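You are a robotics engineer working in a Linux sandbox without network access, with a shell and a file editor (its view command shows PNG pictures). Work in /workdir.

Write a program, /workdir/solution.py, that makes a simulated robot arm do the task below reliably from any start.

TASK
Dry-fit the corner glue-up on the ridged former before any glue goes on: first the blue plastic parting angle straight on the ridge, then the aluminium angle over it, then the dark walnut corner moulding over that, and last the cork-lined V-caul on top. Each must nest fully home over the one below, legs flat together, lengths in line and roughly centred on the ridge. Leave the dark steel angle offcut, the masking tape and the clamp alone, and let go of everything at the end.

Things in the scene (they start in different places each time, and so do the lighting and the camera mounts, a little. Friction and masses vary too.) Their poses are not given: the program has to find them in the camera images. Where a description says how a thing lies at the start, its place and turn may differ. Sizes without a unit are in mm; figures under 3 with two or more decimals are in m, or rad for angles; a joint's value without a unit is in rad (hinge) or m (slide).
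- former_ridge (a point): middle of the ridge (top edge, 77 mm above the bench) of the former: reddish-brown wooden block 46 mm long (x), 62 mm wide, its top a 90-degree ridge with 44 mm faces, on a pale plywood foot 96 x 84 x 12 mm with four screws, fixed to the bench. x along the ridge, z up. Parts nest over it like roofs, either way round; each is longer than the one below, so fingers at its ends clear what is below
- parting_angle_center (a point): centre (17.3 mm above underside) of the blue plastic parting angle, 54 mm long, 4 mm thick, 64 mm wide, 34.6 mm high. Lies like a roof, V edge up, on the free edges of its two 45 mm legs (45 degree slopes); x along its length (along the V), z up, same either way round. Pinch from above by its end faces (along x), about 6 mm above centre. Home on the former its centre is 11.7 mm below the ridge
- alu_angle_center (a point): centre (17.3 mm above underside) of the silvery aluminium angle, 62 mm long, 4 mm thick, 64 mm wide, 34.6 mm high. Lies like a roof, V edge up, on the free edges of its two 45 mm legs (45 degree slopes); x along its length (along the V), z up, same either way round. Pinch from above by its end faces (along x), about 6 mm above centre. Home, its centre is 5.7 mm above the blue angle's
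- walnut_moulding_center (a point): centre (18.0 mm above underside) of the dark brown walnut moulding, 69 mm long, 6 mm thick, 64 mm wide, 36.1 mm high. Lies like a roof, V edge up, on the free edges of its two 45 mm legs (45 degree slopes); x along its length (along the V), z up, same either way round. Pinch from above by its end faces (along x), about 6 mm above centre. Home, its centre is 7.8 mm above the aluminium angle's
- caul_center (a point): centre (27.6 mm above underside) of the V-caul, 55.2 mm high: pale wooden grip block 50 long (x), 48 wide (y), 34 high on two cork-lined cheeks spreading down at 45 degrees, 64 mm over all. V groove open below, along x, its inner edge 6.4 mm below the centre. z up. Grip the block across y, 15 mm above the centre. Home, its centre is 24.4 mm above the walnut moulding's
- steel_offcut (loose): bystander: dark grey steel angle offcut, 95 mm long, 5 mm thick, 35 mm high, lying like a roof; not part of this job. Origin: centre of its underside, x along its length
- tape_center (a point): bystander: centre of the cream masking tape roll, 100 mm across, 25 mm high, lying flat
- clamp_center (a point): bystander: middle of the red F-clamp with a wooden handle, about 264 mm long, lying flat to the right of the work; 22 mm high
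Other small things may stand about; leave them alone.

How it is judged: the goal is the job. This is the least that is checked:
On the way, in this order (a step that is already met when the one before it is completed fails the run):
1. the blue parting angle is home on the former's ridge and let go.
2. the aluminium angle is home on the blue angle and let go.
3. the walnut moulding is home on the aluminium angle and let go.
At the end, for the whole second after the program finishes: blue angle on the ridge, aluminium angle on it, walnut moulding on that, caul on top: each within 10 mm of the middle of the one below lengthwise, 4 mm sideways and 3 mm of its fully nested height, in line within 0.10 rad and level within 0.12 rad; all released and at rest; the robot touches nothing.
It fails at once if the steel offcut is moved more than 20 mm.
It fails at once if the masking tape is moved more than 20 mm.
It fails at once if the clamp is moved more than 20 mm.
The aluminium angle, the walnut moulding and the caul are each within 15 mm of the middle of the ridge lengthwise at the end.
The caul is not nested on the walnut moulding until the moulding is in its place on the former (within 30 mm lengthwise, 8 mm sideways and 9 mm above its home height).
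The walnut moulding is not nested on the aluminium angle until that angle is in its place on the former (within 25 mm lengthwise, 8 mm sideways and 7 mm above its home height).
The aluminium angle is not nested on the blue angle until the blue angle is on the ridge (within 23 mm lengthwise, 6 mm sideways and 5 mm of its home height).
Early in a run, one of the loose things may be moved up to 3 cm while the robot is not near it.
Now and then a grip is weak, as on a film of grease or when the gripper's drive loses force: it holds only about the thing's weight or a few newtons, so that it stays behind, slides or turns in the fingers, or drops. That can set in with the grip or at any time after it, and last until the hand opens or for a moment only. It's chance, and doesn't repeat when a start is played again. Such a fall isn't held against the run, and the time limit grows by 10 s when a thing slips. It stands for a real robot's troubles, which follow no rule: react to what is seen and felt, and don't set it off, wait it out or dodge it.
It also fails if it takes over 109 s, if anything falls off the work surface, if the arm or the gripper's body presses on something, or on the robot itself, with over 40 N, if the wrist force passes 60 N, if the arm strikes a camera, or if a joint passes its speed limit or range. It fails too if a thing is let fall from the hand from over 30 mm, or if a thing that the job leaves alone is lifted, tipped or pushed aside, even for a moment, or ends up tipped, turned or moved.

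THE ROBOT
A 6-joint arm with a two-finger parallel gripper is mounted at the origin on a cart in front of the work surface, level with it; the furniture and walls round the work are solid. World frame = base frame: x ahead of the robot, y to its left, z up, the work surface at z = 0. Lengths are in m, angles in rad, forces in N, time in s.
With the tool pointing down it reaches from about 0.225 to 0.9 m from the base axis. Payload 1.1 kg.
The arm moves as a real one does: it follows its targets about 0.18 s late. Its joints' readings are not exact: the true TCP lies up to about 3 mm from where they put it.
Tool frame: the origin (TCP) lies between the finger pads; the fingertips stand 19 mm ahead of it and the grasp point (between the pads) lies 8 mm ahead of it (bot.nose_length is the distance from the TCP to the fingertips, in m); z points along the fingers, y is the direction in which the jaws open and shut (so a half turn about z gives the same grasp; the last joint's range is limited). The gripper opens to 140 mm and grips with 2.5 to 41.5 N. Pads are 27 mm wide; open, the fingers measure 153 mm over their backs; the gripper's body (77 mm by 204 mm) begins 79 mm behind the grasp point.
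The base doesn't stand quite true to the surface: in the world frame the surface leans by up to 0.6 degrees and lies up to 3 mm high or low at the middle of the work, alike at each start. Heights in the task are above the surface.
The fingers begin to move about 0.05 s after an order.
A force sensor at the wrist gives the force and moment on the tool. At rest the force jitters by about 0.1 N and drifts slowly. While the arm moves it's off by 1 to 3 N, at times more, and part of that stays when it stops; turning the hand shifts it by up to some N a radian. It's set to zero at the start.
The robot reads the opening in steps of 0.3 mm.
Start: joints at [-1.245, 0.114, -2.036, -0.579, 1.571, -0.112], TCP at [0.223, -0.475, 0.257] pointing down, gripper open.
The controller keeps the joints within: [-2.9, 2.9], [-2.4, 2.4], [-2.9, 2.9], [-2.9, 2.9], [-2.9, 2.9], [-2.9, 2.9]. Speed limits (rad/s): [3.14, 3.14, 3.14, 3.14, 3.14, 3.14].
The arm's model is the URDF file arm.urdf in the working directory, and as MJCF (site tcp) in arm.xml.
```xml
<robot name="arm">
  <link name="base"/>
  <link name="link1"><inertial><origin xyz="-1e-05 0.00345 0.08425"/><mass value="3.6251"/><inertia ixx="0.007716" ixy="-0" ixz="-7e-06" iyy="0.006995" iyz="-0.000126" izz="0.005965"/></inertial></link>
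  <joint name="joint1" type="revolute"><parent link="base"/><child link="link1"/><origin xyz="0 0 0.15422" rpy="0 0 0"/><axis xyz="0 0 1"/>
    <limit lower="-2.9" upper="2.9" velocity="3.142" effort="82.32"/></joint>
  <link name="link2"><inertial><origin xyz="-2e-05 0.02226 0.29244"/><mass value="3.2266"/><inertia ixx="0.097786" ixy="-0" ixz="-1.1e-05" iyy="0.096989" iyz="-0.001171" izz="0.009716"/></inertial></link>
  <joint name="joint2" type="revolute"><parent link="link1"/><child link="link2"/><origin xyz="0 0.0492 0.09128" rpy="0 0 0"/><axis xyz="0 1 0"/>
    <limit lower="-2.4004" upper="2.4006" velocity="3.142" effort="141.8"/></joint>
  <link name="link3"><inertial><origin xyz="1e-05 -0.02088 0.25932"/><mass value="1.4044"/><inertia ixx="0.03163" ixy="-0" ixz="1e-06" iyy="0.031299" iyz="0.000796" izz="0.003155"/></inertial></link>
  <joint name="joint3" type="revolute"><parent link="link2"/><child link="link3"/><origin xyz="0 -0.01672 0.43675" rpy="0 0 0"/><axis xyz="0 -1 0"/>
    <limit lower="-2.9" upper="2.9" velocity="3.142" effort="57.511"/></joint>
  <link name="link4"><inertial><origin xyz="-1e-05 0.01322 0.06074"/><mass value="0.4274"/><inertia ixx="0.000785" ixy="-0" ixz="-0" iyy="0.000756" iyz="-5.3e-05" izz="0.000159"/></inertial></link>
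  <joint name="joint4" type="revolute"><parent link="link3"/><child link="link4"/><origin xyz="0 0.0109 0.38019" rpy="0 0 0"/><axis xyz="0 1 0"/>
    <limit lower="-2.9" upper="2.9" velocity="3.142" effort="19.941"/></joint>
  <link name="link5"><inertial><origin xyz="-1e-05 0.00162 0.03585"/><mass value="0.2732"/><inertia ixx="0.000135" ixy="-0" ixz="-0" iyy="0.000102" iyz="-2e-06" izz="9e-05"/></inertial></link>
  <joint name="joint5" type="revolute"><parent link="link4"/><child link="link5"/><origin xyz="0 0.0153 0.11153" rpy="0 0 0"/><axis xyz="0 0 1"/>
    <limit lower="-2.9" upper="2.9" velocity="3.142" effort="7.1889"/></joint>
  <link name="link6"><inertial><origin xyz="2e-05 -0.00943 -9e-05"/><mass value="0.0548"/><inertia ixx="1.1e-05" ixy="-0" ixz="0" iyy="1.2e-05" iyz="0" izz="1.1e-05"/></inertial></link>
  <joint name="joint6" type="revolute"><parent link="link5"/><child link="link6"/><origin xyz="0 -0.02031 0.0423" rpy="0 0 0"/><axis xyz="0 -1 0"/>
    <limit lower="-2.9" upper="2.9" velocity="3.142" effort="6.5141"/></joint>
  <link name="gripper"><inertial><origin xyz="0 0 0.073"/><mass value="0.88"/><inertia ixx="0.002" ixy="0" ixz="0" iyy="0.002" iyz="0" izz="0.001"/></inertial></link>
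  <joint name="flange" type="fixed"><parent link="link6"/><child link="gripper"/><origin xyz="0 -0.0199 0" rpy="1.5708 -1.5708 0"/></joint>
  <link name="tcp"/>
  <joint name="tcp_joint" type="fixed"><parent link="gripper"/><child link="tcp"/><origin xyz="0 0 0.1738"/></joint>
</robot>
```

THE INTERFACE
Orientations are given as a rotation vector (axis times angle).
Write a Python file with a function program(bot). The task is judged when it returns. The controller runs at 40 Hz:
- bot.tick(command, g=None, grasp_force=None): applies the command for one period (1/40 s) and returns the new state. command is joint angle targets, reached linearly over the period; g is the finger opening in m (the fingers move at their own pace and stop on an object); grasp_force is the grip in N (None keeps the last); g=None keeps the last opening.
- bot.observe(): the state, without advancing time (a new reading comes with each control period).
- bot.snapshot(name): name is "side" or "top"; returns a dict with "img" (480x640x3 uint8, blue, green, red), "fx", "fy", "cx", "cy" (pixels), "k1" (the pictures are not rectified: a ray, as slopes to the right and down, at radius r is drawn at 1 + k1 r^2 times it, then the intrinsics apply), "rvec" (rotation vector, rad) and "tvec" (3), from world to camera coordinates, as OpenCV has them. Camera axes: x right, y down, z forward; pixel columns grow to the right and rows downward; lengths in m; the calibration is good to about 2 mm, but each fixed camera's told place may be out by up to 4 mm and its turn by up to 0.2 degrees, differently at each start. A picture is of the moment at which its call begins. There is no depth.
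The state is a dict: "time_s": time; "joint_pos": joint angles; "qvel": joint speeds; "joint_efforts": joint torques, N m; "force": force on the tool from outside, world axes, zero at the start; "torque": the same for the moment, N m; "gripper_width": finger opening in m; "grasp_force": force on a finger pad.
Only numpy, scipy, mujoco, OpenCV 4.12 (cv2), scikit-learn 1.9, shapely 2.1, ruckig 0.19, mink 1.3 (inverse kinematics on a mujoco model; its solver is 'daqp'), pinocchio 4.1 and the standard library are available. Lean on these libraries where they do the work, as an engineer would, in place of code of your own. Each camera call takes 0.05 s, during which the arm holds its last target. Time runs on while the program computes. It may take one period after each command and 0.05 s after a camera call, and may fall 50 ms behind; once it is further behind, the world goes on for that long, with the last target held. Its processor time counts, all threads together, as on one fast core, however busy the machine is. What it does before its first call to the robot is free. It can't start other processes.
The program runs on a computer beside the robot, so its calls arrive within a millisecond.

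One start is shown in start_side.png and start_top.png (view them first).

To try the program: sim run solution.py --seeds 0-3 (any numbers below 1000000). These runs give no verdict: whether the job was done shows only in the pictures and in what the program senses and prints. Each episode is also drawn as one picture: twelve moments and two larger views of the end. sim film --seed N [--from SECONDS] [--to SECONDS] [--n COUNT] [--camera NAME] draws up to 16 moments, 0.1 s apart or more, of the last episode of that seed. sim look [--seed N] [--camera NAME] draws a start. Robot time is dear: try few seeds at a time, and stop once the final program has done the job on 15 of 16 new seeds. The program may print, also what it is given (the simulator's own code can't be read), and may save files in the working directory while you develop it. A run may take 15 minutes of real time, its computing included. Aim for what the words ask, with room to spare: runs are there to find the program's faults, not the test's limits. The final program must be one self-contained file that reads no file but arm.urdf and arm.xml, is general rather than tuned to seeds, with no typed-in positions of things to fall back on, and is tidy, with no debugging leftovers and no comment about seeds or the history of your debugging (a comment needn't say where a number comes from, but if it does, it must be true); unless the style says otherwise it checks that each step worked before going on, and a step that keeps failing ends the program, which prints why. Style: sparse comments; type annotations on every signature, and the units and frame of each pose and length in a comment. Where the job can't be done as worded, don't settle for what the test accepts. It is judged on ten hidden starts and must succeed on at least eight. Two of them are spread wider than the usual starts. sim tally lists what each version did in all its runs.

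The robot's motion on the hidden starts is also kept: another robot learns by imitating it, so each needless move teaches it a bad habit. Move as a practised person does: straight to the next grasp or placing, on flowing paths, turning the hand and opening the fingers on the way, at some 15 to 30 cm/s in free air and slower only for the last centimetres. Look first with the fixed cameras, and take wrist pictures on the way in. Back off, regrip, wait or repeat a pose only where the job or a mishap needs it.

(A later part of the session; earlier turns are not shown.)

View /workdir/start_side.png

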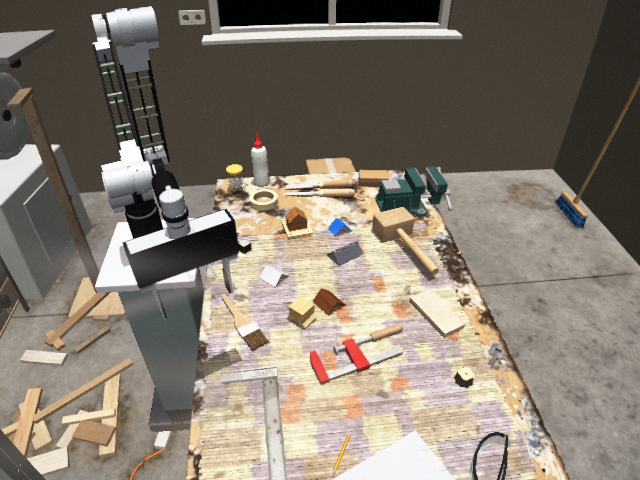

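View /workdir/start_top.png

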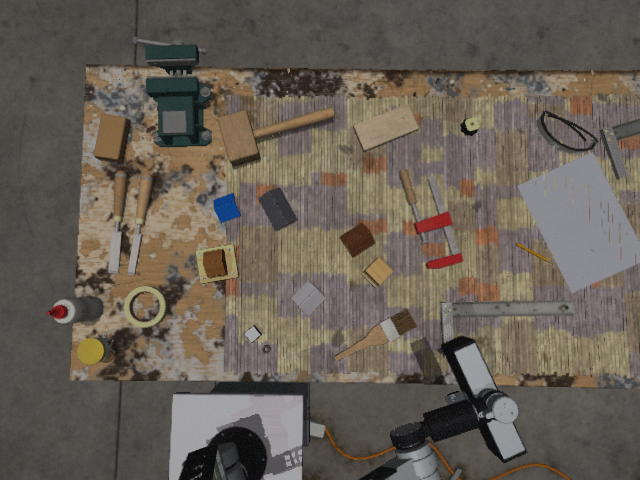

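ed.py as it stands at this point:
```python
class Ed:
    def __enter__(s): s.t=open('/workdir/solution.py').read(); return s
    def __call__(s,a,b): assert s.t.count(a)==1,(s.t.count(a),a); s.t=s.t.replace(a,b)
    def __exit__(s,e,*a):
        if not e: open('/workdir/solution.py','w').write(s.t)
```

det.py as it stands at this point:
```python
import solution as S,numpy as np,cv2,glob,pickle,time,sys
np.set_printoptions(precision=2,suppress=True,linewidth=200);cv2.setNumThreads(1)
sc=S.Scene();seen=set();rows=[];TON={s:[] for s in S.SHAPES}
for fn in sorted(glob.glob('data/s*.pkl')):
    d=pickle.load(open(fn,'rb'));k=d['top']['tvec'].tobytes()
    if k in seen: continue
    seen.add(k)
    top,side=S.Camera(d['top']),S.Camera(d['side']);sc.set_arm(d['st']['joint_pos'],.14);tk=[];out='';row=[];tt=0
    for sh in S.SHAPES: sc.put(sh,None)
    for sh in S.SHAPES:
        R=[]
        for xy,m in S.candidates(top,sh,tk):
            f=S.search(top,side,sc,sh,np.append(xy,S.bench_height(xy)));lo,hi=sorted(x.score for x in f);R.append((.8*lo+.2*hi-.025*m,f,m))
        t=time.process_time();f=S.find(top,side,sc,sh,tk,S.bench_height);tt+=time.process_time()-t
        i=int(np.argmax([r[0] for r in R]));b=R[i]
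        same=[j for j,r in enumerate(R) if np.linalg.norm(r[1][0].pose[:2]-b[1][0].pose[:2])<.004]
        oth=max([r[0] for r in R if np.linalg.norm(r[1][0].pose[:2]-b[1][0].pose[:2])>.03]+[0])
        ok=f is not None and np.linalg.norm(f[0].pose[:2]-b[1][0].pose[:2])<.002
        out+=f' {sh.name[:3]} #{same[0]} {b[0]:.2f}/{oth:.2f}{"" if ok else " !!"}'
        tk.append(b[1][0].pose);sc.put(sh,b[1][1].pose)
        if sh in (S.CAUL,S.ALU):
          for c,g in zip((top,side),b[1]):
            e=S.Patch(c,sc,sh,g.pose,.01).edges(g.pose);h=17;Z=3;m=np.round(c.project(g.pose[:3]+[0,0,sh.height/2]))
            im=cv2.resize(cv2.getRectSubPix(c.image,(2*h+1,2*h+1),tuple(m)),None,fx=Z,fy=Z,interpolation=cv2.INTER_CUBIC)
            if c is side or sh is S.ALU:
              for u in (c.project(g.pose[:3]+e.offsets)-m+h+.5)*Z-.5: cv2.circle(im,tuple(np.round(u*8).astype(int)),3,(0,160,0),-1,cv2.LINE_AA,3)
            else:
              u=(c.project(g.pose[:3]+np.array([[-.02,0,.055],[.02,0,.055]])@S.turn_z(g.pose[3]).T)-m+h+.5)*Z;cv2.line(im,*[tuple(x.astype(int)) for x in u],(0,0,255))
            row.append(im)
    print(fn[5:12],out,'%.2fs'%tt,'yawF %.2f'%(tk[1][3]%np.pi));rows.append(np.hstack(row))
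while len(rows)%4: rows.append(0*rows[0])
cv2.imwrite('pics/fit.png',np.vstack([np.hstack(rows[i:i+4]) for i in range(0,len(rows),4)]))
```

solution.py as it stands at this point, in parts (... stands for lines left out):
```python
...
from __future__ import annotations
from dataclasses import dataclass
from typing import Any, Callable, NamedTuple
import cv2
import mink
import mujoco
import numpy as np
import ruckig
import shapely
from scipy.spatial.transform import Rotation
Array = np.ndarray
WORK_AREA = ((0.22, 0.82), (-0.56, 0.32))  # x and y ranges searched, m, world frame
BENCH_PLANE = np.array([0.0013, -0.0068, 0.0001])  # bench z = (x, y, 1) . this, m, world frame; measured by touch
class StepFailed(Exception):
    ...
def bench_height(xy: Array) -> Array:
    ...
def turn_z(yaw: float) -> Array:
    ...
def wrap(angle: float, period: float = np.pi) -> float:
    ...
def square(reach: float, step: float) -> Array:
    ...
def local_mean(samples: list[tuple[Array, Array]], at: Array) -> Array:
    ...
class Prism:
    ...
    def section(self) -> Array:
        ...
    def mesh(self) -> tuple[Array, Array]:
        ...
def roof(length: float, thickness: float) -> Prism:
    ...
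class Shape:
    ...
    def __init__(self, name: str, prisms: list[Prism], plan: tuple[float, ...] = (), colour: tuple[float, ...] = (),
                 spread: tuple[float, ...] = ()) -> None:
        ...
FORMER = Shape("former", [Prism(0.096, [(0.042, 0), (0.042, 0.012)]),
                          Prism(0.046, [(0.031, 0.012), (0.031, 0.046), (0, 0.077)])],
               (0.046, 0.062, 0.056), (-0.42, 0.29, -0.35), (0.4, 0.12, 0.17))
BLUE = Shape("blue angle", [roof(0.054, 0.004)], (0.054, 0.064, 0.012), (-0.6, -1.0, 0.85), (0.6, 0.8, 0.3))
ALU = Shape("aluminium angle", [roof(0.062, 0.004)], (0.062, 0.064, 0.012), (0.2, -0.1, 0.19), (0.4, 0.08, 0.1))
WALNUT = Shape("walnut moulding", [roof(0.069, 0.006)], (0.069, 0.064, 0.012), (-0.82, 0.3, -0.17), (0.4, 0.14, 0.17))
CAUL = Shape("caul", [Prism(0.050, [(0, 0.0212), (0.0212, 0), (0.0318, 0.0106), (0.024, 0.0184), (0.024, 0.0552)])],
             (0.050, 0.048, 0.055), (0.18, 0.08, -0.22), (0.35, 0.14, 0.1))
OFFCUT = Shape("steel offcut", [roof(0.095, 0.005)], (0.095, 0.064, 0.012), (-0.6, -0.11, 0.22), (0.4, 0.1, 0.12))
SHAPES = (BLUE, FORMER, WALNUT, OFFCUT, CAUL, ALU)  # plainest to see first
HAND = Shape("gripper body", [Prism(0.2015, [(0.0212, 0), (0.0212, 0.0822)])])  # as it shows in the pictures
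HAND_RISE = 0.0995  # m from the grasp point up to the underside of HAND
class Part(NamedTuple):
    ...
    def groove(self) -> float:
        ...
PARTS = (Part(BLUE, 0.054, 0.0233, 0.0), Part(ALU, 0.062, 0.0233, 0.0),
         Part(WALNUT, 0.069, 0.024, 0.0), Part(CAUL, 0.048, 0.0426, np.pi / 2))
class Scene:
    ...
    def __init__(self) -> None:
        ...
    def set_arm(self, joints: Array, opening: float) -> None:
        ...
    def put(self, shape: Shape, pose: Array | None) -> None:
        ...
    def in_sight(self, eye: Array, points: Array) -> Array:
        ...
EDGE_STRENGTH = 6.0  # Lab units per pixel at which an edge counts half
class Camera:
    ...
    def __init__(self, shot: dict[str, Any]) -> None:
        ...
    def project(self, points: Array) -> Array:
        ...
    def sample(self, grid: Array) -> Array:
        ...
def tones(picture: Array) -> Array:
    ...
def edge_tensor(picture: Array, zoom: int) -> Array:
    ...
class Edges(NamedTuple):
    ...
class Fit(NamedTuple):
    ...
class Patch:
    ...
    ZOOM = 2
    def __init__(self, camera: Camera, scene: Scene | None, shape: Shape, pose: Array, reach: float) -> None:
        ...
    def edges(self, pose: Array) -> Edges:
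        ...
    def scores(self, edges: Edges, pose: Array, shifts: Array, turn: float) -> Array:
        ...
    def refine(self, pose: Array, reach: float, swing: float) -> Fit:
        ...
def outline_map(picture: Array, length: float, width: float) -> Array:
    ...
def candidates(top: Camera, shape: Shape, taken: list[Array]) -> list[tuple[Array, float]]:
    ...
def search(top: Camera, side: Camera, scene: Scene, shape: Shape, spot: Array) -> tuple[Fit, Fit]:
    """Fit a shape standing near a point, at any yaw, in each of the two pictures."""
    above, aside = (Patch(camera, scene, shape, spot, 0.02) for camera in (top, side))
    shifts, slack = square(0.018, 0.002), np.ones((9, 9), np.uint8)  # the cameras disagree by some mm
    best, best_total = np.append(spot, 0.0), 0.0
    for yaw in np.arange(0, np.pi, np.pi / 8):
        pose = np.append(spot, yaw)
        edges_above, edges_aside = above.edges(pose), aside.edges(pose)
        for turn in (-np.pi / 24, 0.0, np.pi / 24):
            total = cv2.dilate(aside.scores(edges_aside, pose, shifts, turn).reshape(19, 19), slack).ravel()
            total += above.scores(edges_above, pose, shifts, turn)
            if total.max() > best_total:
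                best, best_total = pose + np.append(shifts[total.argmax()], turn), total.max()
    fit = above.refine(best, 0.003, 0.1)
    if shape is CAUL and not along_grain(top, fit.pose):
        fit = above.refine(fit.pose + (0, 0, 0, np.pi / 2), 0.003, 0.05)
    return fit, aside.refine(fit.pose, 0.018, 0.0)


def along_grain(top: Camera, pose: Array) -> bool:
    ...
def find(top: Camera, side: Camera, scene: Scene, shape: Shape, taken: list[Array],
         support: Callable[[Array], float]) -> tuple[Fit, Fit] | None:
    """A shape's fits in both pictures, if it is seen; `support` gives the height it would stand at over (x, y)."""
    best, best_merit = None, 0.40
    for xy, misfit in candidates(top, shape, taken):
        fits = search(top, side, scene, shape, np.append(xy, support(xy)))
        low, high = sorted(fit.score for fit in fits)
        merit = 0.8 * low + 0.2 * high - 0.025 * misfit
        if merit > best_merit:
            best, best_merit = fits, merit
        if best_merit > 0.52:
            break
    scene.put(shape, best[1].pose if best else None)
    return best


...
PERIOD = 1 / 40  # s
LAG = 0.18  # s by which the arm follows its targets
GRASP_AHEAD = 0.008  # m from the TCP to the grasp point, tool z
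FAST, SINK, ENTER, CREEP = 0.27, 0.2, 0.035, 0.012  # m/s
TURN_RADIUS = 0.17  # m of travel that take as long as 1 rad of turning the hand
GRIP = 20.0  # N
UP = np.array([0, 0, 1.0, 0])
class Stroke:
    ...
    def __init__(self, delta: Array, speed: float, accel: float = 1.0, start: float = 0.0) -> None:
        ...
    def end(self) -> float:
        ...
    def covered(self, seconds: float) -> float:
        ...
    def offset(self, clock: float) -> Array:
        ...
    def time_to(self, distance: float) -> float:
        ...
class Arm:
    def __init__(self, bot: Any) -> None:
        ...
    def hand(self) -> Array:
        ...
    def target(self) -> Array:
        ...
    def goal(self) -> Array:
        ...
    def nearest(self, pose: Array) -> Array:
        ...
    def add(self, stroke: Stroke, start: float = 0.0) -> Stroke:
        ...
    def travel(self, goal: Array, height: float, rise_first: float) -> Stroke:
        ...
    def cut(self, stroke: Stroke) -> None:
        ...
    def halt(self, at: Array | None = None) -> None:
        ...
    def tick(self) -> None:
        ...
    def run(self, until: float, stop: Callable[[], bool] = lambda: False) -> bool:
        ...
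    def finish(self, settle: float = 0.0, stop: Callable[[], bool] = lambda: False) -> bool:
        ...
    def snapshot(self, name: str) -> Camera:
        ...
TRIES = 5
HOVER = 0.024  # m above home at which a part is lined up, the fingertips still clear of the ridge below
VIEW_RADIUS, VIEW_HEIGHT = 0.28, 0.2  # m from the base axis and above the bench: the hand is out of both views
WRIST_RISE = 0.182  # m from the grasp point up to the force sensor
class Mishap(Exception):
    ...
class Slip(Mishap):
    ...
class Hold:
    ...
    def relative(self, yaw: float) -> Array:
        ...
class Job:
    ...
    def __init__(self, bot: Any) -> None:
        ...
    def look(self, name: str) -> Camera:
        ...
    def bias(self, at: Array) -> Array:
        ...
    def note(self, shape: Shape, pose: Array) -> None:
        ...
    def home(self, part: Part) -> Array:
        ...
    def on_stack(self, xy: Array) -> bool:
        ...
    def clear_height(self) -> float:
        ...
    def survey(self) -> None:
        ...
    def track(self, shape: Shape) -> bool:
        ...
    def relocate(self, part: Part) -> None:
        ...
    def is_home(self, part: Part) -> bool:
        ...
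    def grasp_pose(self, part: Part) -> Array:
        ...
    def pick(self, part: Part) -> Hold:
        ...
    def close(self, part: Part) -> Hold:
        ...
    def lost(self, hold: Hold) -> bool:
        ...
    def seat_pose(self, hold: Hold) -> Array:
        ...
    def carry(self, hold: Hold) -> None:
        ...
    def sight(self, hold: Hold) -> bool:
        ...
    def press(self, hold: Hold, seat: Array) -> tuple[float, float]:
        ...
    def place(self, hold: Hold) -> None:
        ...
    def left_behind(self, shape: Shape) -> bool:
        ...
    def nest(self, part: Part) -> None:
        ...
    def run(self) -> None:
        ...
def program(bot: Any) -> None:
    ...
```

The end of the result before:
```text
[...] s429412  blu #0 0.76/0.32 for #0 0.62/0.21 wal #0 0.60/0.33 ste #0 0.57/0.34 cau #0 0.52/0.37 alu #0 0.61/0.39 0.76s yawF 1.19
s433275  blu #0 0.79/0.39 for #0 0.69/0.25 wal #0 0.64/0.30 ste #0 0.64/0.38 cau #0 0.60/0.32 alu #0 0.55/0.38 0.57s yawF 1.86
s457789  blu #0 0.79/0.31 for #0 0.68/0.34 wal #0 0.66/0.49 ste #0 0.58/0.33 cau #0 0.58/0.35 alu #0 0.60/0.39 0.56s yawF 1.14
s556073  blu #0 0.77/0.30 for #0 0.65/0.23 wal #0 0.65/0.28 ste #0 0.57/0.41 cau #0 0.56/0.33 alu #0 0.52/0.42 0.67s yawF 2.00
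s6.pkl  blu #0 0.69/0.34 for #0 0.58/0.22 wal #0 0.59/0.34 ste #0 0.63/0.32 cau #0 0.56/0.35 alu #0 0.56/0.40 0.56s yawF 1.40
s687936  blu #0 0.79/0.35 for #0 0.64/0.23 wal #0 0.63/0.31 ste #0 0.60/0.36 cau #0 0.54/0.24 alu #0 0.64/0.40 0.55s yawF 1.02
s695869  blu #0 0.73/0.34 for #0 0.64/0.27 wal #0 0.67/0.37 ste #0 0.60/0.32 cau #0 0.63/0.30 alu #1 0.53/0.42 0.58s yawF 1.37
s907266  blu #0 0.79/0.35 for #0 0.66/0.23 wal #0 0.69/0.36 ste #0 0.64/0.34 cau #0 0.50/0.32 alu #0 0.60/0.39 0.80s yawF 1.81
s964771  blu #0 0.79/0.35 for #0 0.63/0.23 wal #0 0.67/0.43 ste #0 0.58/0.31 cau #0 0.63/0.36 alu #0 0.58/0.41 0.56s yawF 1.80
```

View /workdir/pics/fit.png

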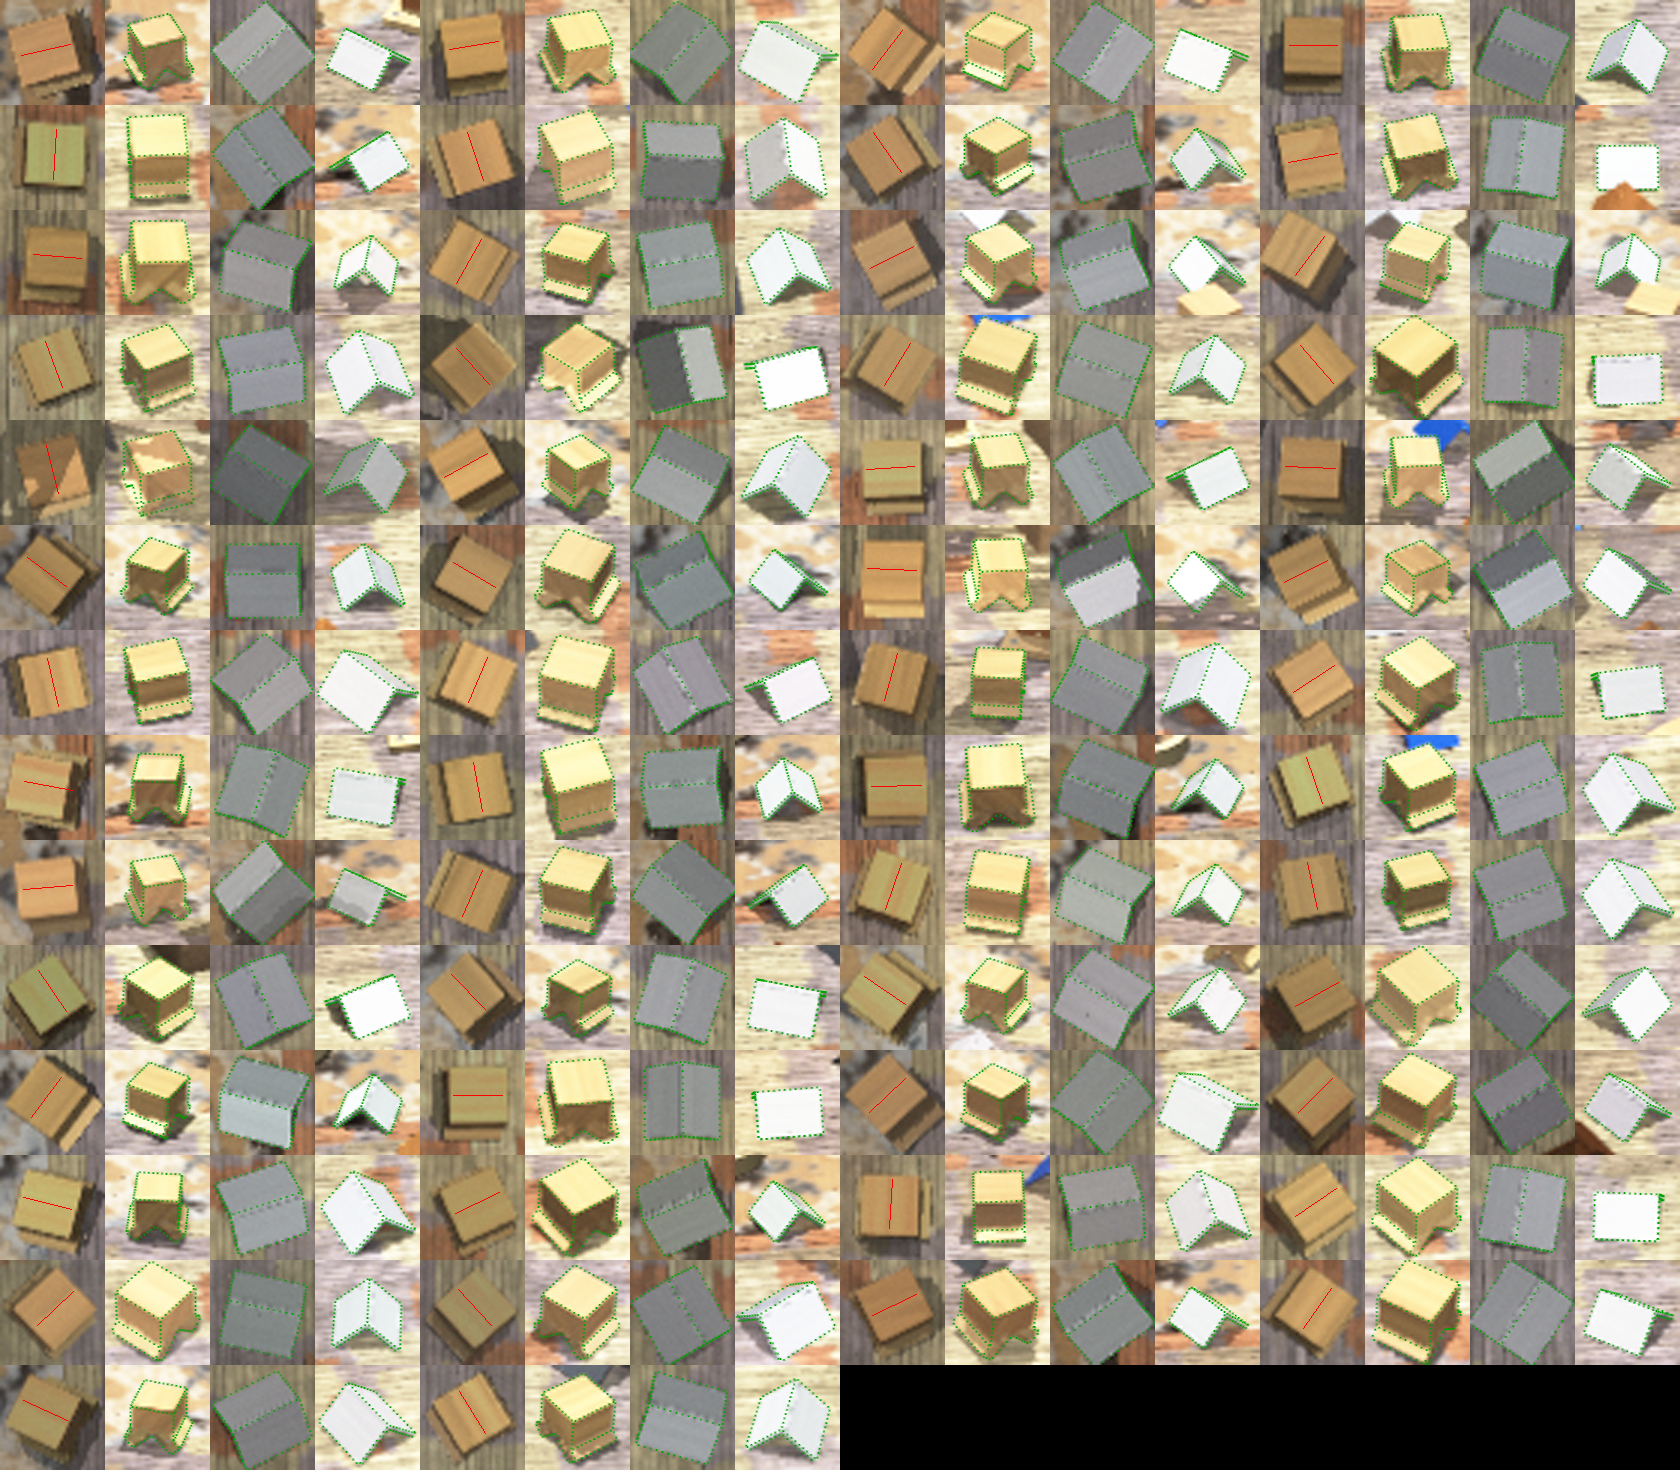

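```bash
cd /workdir; python - <<'E'
from ed import Ed
with Ed() as rep:
    a=rep.t.index('    fit = above.refine(best, 0.003, 0.1)');b=rep.t.index('def find(')
    rep.t=rep.t[:a]+'''    options = []
    for turn in (0.0, np.pi / 2) if shape is CAUL else (0.0,):
        fit = above.refine(best + (0, 0, 0, turn), 0.003, 0.1)
        options.append((fit, aside.refine(fit.pose, 0.018, 0.0)))
    return max(options, key=lambda fits: fits[0].score + fits[1].score + 0.3 * grain(top, fits[0].pose))


def grain(top: Camera, pose: Array) -> float:
    """How the grain on the caul's nearly square top runs: 1 along this pose's x, as it should, to -1 across."""
    face = top.sample((square(0.018, 0.002) @ turn_z(pose[3]).T + pose[:3] + (0, 0, CAUL.height)).reshape(19, 19, 3))
    along, across = (np.median(np.abs(g)) for g in np.gradient(cv2.blur(face.sum(-1, np.float32), (3, 3))))
    #GR
    return float((across - along) / (across + along + 0.1))


'''+rep.t[b:]
    rep('0.8 * low + 0.2 * high - 0.025 * misfit','0.65 * low + 0.35 * high - 0.025 * misfit')
    rep('None, 0.40','None, 0.38')
    rep('best_merit > 0.52','best_merit > 0.54')
    rep('    #GR\n','')
s=open('det.py').read().replace('.8*lo+.2*hi','.65*lo+.35*hi')
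s=s.replace("        tk.append(b[1]","""        if sh is S.CAUL:
            alt=[S.Patch(c,sc,sh,g.pose,.01).refine(g.pose+[0,0,0,np.pi/2],.004,.05).score-g.score for c,g in zip((top,side),b[1])]
            out+=' grain %.2f edge %.2f'%(S.grain(top,b[1][0].pose),-sum(alt))
        if sh is S.ALU:
            o=max([r for r in R if np.linalg.norm(r[1][0].pose[:2]-b[1][0].pose[:2])>.03],key=lambda r:r[0]);out+=f' {o[1][0].pose[:2]} {o[1][0].score:.2f} {o[1][1].score:.2f} m{o[2]:.1f}/{b[2]:.1f}'
        tk.append(b[1]""")
open('det.py','w').write(s)
E
OMP_NUM_THREADS=1 OPENBLAS_NUM_THREADS=1 python det.py | sed 's/blu.*wal/wal/;s/ste.*cau/cau/;s/yawF.*//'
```

```text
s0.pkl  wal #0 0.66/0.31 cau #0 0.50/0.35 grain 0.58 edge 0.03 alu #0 0.65/0.37 [ 0.56 -0.48] 0.39 0.47 m1.8/0.2 0.83s 
s1.pkl  wal #0 0.70/0.29 cau #0 0.63/0.25 grain 0.64 edge 0.29 alu #0 0.57/0.38 [ 0.48 -0.54] 0.36 0.54 m1.6/0.2 0.58s 
s10.pkl  wal #0 0.66/0.30 cau #0 0.55/0.35 grain 0.75 edge 0.21 alu #0 0.63/0.41 [ 0.58 -0.47] 0.40 0.55 m1.9/0.1 0.55s 
s101364  wal #0 0.67/0.32 cau #0 0.62/0.39 grain 0.44 edge 0.20 alu #0 0.60/0.40 [ 0.32 -0.56] 0.41 0.48 m1.5/0.1 0.59s 
s101647  wal #0 0.68/0.32 cau #0 0.52/0.45 grain 0.38 edge 0.16 alu #0 0.68/0.46 [ 0.58 -0.48] 0.49 0.58 m2.5/0.1 0.85s 
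s11.pkl  wal #0 0.64/0.32 cau #0 0.60/0.32 grain 0.62 edge 0.39 alu #1 0.53/0.44 [ 0.58 -0.54] 0.51 0.54 m3.2/0.3 0.78s 
s118062  wal #0 0.63/0.28 cau #0 0.56/0.30 grain 0.62 edge 0.12 alu #0 0.55/0.42 [ 0.54 -0.48] 0.50 0.45 m1.8/0.3 0.58s 
s12.pkl  wal #0 0.67/0.38 cau #0 0.67/0.39 grain 0.60 edge 0.20 alu #0 0.65/0.46 [ 0.58 -0.48] 0.48 0.61 m2.6/0.1 0.56s 
s129981  wal #0 0.65/0.31 cau #0 0.62/0.36 grain 0.60 edge 0.21 alu #0 0.54/0.44 [ 0.32 -0.56] 0.50 0.46 m1.4/0.2 0.73s 
s13.pkl  wal #0 0.67/0.41 cau #0 0.63/0.37 grain 0.73 edge 0.25 alu #0 0.61/0.41 [ 0.32 -0.53] 0.42 0.46 m1.3/0.1 0.58s 
s143205  wal #0 0.58/0.32 cau #0 0.66/0.33 grain 0.61 edge 0.35 alu #0 0.52/0.40 [ 0.57 -0.47] 0.44 0.47 m2.1/0.2 0.76s 
s143235  wal #0 0.54/0.28 cau #0 0.42/0.28 grain 0.65 edge -0.04 alu #0 0.57/0.41 [ 0.58 -0.48] 0.46 0.49 m2.5/0.1 1.00s 
s143394  wal #0 0.51/0.35 cau #0 0.52/0.34 grain 0.62 edge 0.10 alu #0 0.60/0.38 [ 0.32 -0.56] 0.39 0.47 m1.5/0.1 1.00s 
s150993  wal #0 0.67/0.24 cau #0 0.61/0.33 grain 0.38 edge 0.24 alu #0 0.65/0.43 [ 0.32 -0.57] 0.46 0.50 m1.9/0.8 0.56s 
s161080  wal #0 0.61/0.35 cau #0 0.56/0.38 grain 0.49 edge 0.20 alu #0 0.57/0.38 [ 0.32 -0.53] 0.42 0.41 m1.3/0.1 0.58s 
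s172422  wal #0 0.60/0.31 cau #0 0.63/0.36 grain 0.66 edge 0.29 alu #0 0.65/0.45 [ 0.56 -0.48] 0.48 0.54 m1.7/0.1 0.59s 
s187628  wal #0 0.65/0.40 cau #0 0.51/0.34 grain 0.40 edge 0.20 alu #1 0.51/0.42 [0.82 0.18] 0.44 0.44 m0.5/0.6 1.01s 
s2.pkl  wal #0 0.68/0.31 cau #0 0.59/0.37 grain 0.73 edge 0.31 alu #0 0.65/0.43 [ 0.58 -0.48] 0.48 0.47 m2.0/0.1 0.57s 
s238460  wal #0 0.69/0.38 cau #0 0.55/0.39 grain 0.55 edge 0.21 alu #0 0.65/0.38 [0.82 0.18] 0.43 0.38 m0.6/0.3 0.59s 
s244582  wal #0 0.66/0.32 cau #0 0.63/0.32 grain 0.63 edge 0.22 alu #1 0.61/0.43 [ 0.31 -0.57] 0.47 0.47 m1.4/0.4 0.61s 
s245069  wal #0 0.63/0.29 cau #0 0.58/0.39 grain 0.67 edge 0.07 alu #0 0.62/0.44 [ 0.51 -0.44] 0.45 0.54 m1.7/0.0 0.57s 
s255085  wal #0 0.64/0.43 cau #0 0.59/0.28 grain 0.50 edge 0.24 alu #0 0.55/0.43 [ 0.59 -0.54] 0.42 0.59 m1.9/0.2 0.56s 
s257304  wal #0 0.68/0.30 cau #0 0.65/0.35 grain 0.69 edge 0.27 alu #0 0.56/0.41 [ 0.31 -0.54] 0.45 0.44 m1.4/0.8 0.56s 
s273341  wal #0 0.64/0.30 cau #0 0.58/0.34 grain 0.73 edge 0.21 alu #0 0.63/0.38 [ 0.48 -0.45] 0.46 0.53 m4.1/0.4 0.58s 
s275301  wal #0 0.64/0.33 cau #0 0.68/0.37 grain 0.64 edge 0.35 alu #0 0.59/0.42 [ 0.54 -0.49] 0.45 0.49 m2.0/0.2 0.56s 
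s290873  wal #0 0.65/0.44 cau #0 0.62/0.39 grain 0.71 edge 0.18 alu #0 0.63/0.40 [ 0.61 -0.49] 0.47 0.59 m4.7/0.5 0.60s 
s293467  wal #0 0.66/0.37 cau #0 0.62/0.28 grain 0.56 edge 0.23 alu #0 0.57/0.40 [ 0.24 -0.58] 0.40 0.42 m0.2/0.1 0.59s 
s3.pkl  wal #0 0.68/0.40 cau #0 0.61/0.37 grain 0.73 edge 0.11 alu #0 0.56/0.43 [0.82 0.18] 0.44 0.44 m0.6/0.0 0.58s 
s309389  wal #0 0.63/0.33 cau #0 0.48/0.29 grain 0.61 edge -0.06 alu #0 0.58/0.44 [ 0.32 -0.55] 0.45 0.53 m1.4/0.1 0.84s 
s315185  wal #0 0.68/0.28 cau #0 0.61/0.39 grain 0.66 edge 0.32 alu #0 0.66/0.38 [ 0.54 -0.5 ] 0.40 0.47 m1.6/0.2 0.56s 
s337746  wal #0 0.66/0.45 cau #0 0.57/0.37 grain 0.64 edge -0.01 alu #0 0.62/0.38 [ 0.62 -0.49] 0.50 0.58 m5.8/0.0 0.57s 
s339203  wal #0 0.62/0.42 cau #0 0.63/0.36 grain 0.44 edge 0.19 alu #0 0.62/0.45 [ 0.54 -0.47] 0.44 0.55 m1.1/0.2 0.56s 
s348397  wal #0 0.63/0.31 cau #0 0.55/0.33 grain 0.74 edge 0.12 alu #0 0.64/0.40 [ 0.59 -0.49] 0.47 0.54 m3.5/0.2 0.56s 
s348408  wal #0 0.65/0.32 cau #0 0.68/0.33 grain 0.63 edge 0.31 alu #0 0.66/0.40 [ 0.49 -0.44] 0.40 0.52 m1.8/0.1 0.57s 
s354474  wal #0 0.66/0.35 cau #0 0.59/0.37 grain 0.51 edge 0.23 alu #0 0.57/0.39 [ 0.58 -0.49] 0.45 0.56 m3.8/0.3 0.56s 
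s359965  wal #0 0.65/0.44 cau #0 0.62/0.38 grain 0.69 edge 0.27 alu #0 0.56/0.35 [ 0.41 -0.12] 0.38 0.42 m1.8/0.1 0.57s 
s391597  wal #4 0.66/0.35 cau #0 0.44/0.28 grain 0.41 edge -0.05 alu #0 0.63/0.38 [ 0.5  -0.52] 0.45 0.52 m3.8/0.1 1.00s 
s391805  wal #0 0.69/0.33 cau #0 0.55/0.37 grain 0.63 edge 0.06 alu #0 0.63/0.39 [ 0.49 -0.52] 0.45 0.52 m3.5/0.1 0.57s 
s4.pkl  wal #0 0.67/0.33 cau #0 0.56/0.42 grain 0.70 edge 0.09 alu #0 0.60/0.37 [0.82 0.18] 0.40 0.39 m0.7/0.3 0.56s 
s403453  wal #0 0.58/0.28 cau #0 0.49/0.34 grain 0.44 edge 0.13 alu #0 0.57/0.43 [ 0.58 -0.47] 0.50 0.53 m3.5/0.1 0.84s 
s407253  wal #0 0.69/0.32 cau #0 0.67/0.37 grain 0.68 edge 0.34 alu #0 0.66/0.40 [ 0.31 -0.56] 0.42 0.46 m1.6/0.4 0.59s 
s410660  wal #0 0.67/0.35 cau #0 0.56/0.43 grain 0.59 edge 0.10 alu #0 0.61/0.49 [ 0.57 -0.48] 0.52 0.57 m2.2/0.1 0.59s 
s414235  wal #0 0.54/0.38 cau #0 0.57/0.31 grain 0.60 edge 0.23 alu #0 0.57/0.41 [0.82 0.18] 0.40 0.45 m0.3/0.1 0.78s 
s423908  wal #0 0.68/0.34 cau #0 0.60/0.36 grain 0.45 edge 0.22 alu #0 0.60/0.41 [ 0.5  -0.45] 0.53 0.59 m5.7/0.3 0.57s 
s428356  wal #0 0.67/0.44 cau #0 0.61/0.29 grain 0.53 edge 0.14 alu #0 0.62/0.34 [ 0.64 -0.11] 0.41 0.38 m1.9/0.0 0.55s 
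s429412  wal #0 0.62/0.34 cau #0 0.54/0.37 grain 0.24 edge 0.12 alu #0 0.62/0.40 [0.82 0.18] 0.38 0.46 m0.4/0.3 0.82s 
s433275  wal #0 0.64/0.31 cau #0 0.61/0.36 grain 0.67 edge 0.29 alu #0 0.56/0.38 [ 0.49 -0.45] 0.49 0.51 m4.5/0.2 0.59s 
s457789  wal #0 0.68/0.49 cau #0 0.59/0.35 grain 0.78 edge 0.12 alu #0 0.61/0.40 [0.82 0.18] 0.45 0.39 m0.4/0.1 0.59s 
s556073  wal #0 0.67/0.29 cau #0 0.56/0.36 grain 0.62 edge 0.17 alu #0 0.54/0.43 [ 0.58 -0.48] 0.45 0.54 m2.1/0.2 0.71s 
s6.pkl  wal #0 0.61/0.35 cau #0 0.57/0.36 grain 0.36 edge 0.24 alu #0 0.58/0.41 [ 0.54 -0.5 ] 0.43 0.51 m1.9/0.1 0.57s 
s687936  wal #0 0.63/0.31 cau #0 0.56/0.25 grain 0.55 edge 0.22 alu #0 0.65/0.41 [ 0.59 -0.48] 0.46 0.49 m2.7/0.1 0.59s 
s695869  wal #0 0.68/0.37 cau #0 0.63/0.40 grain 0.83 edge 0.24 alu #1 0.56/0.42 [0.82 0.17] 0.43 0.43 m0.3/0.0 0.61s 
s907266  wal #0 0.70/0.38 cau #0 0.51/0.32 grain 0.40 edge 0.12 alu #0 0.61/0.40 [ 0.59 -0.48] 0.46 0.51 m3.3/0.1 0.84s 
s964771  wal #0 0.68/0.44 cau #0 0.63/0.37 grain 0.78 edge 0.16 alu #0 0.59/0.41 [0.82 0.18] 0.42 0.43 m0.7/0.1 0.58s
```

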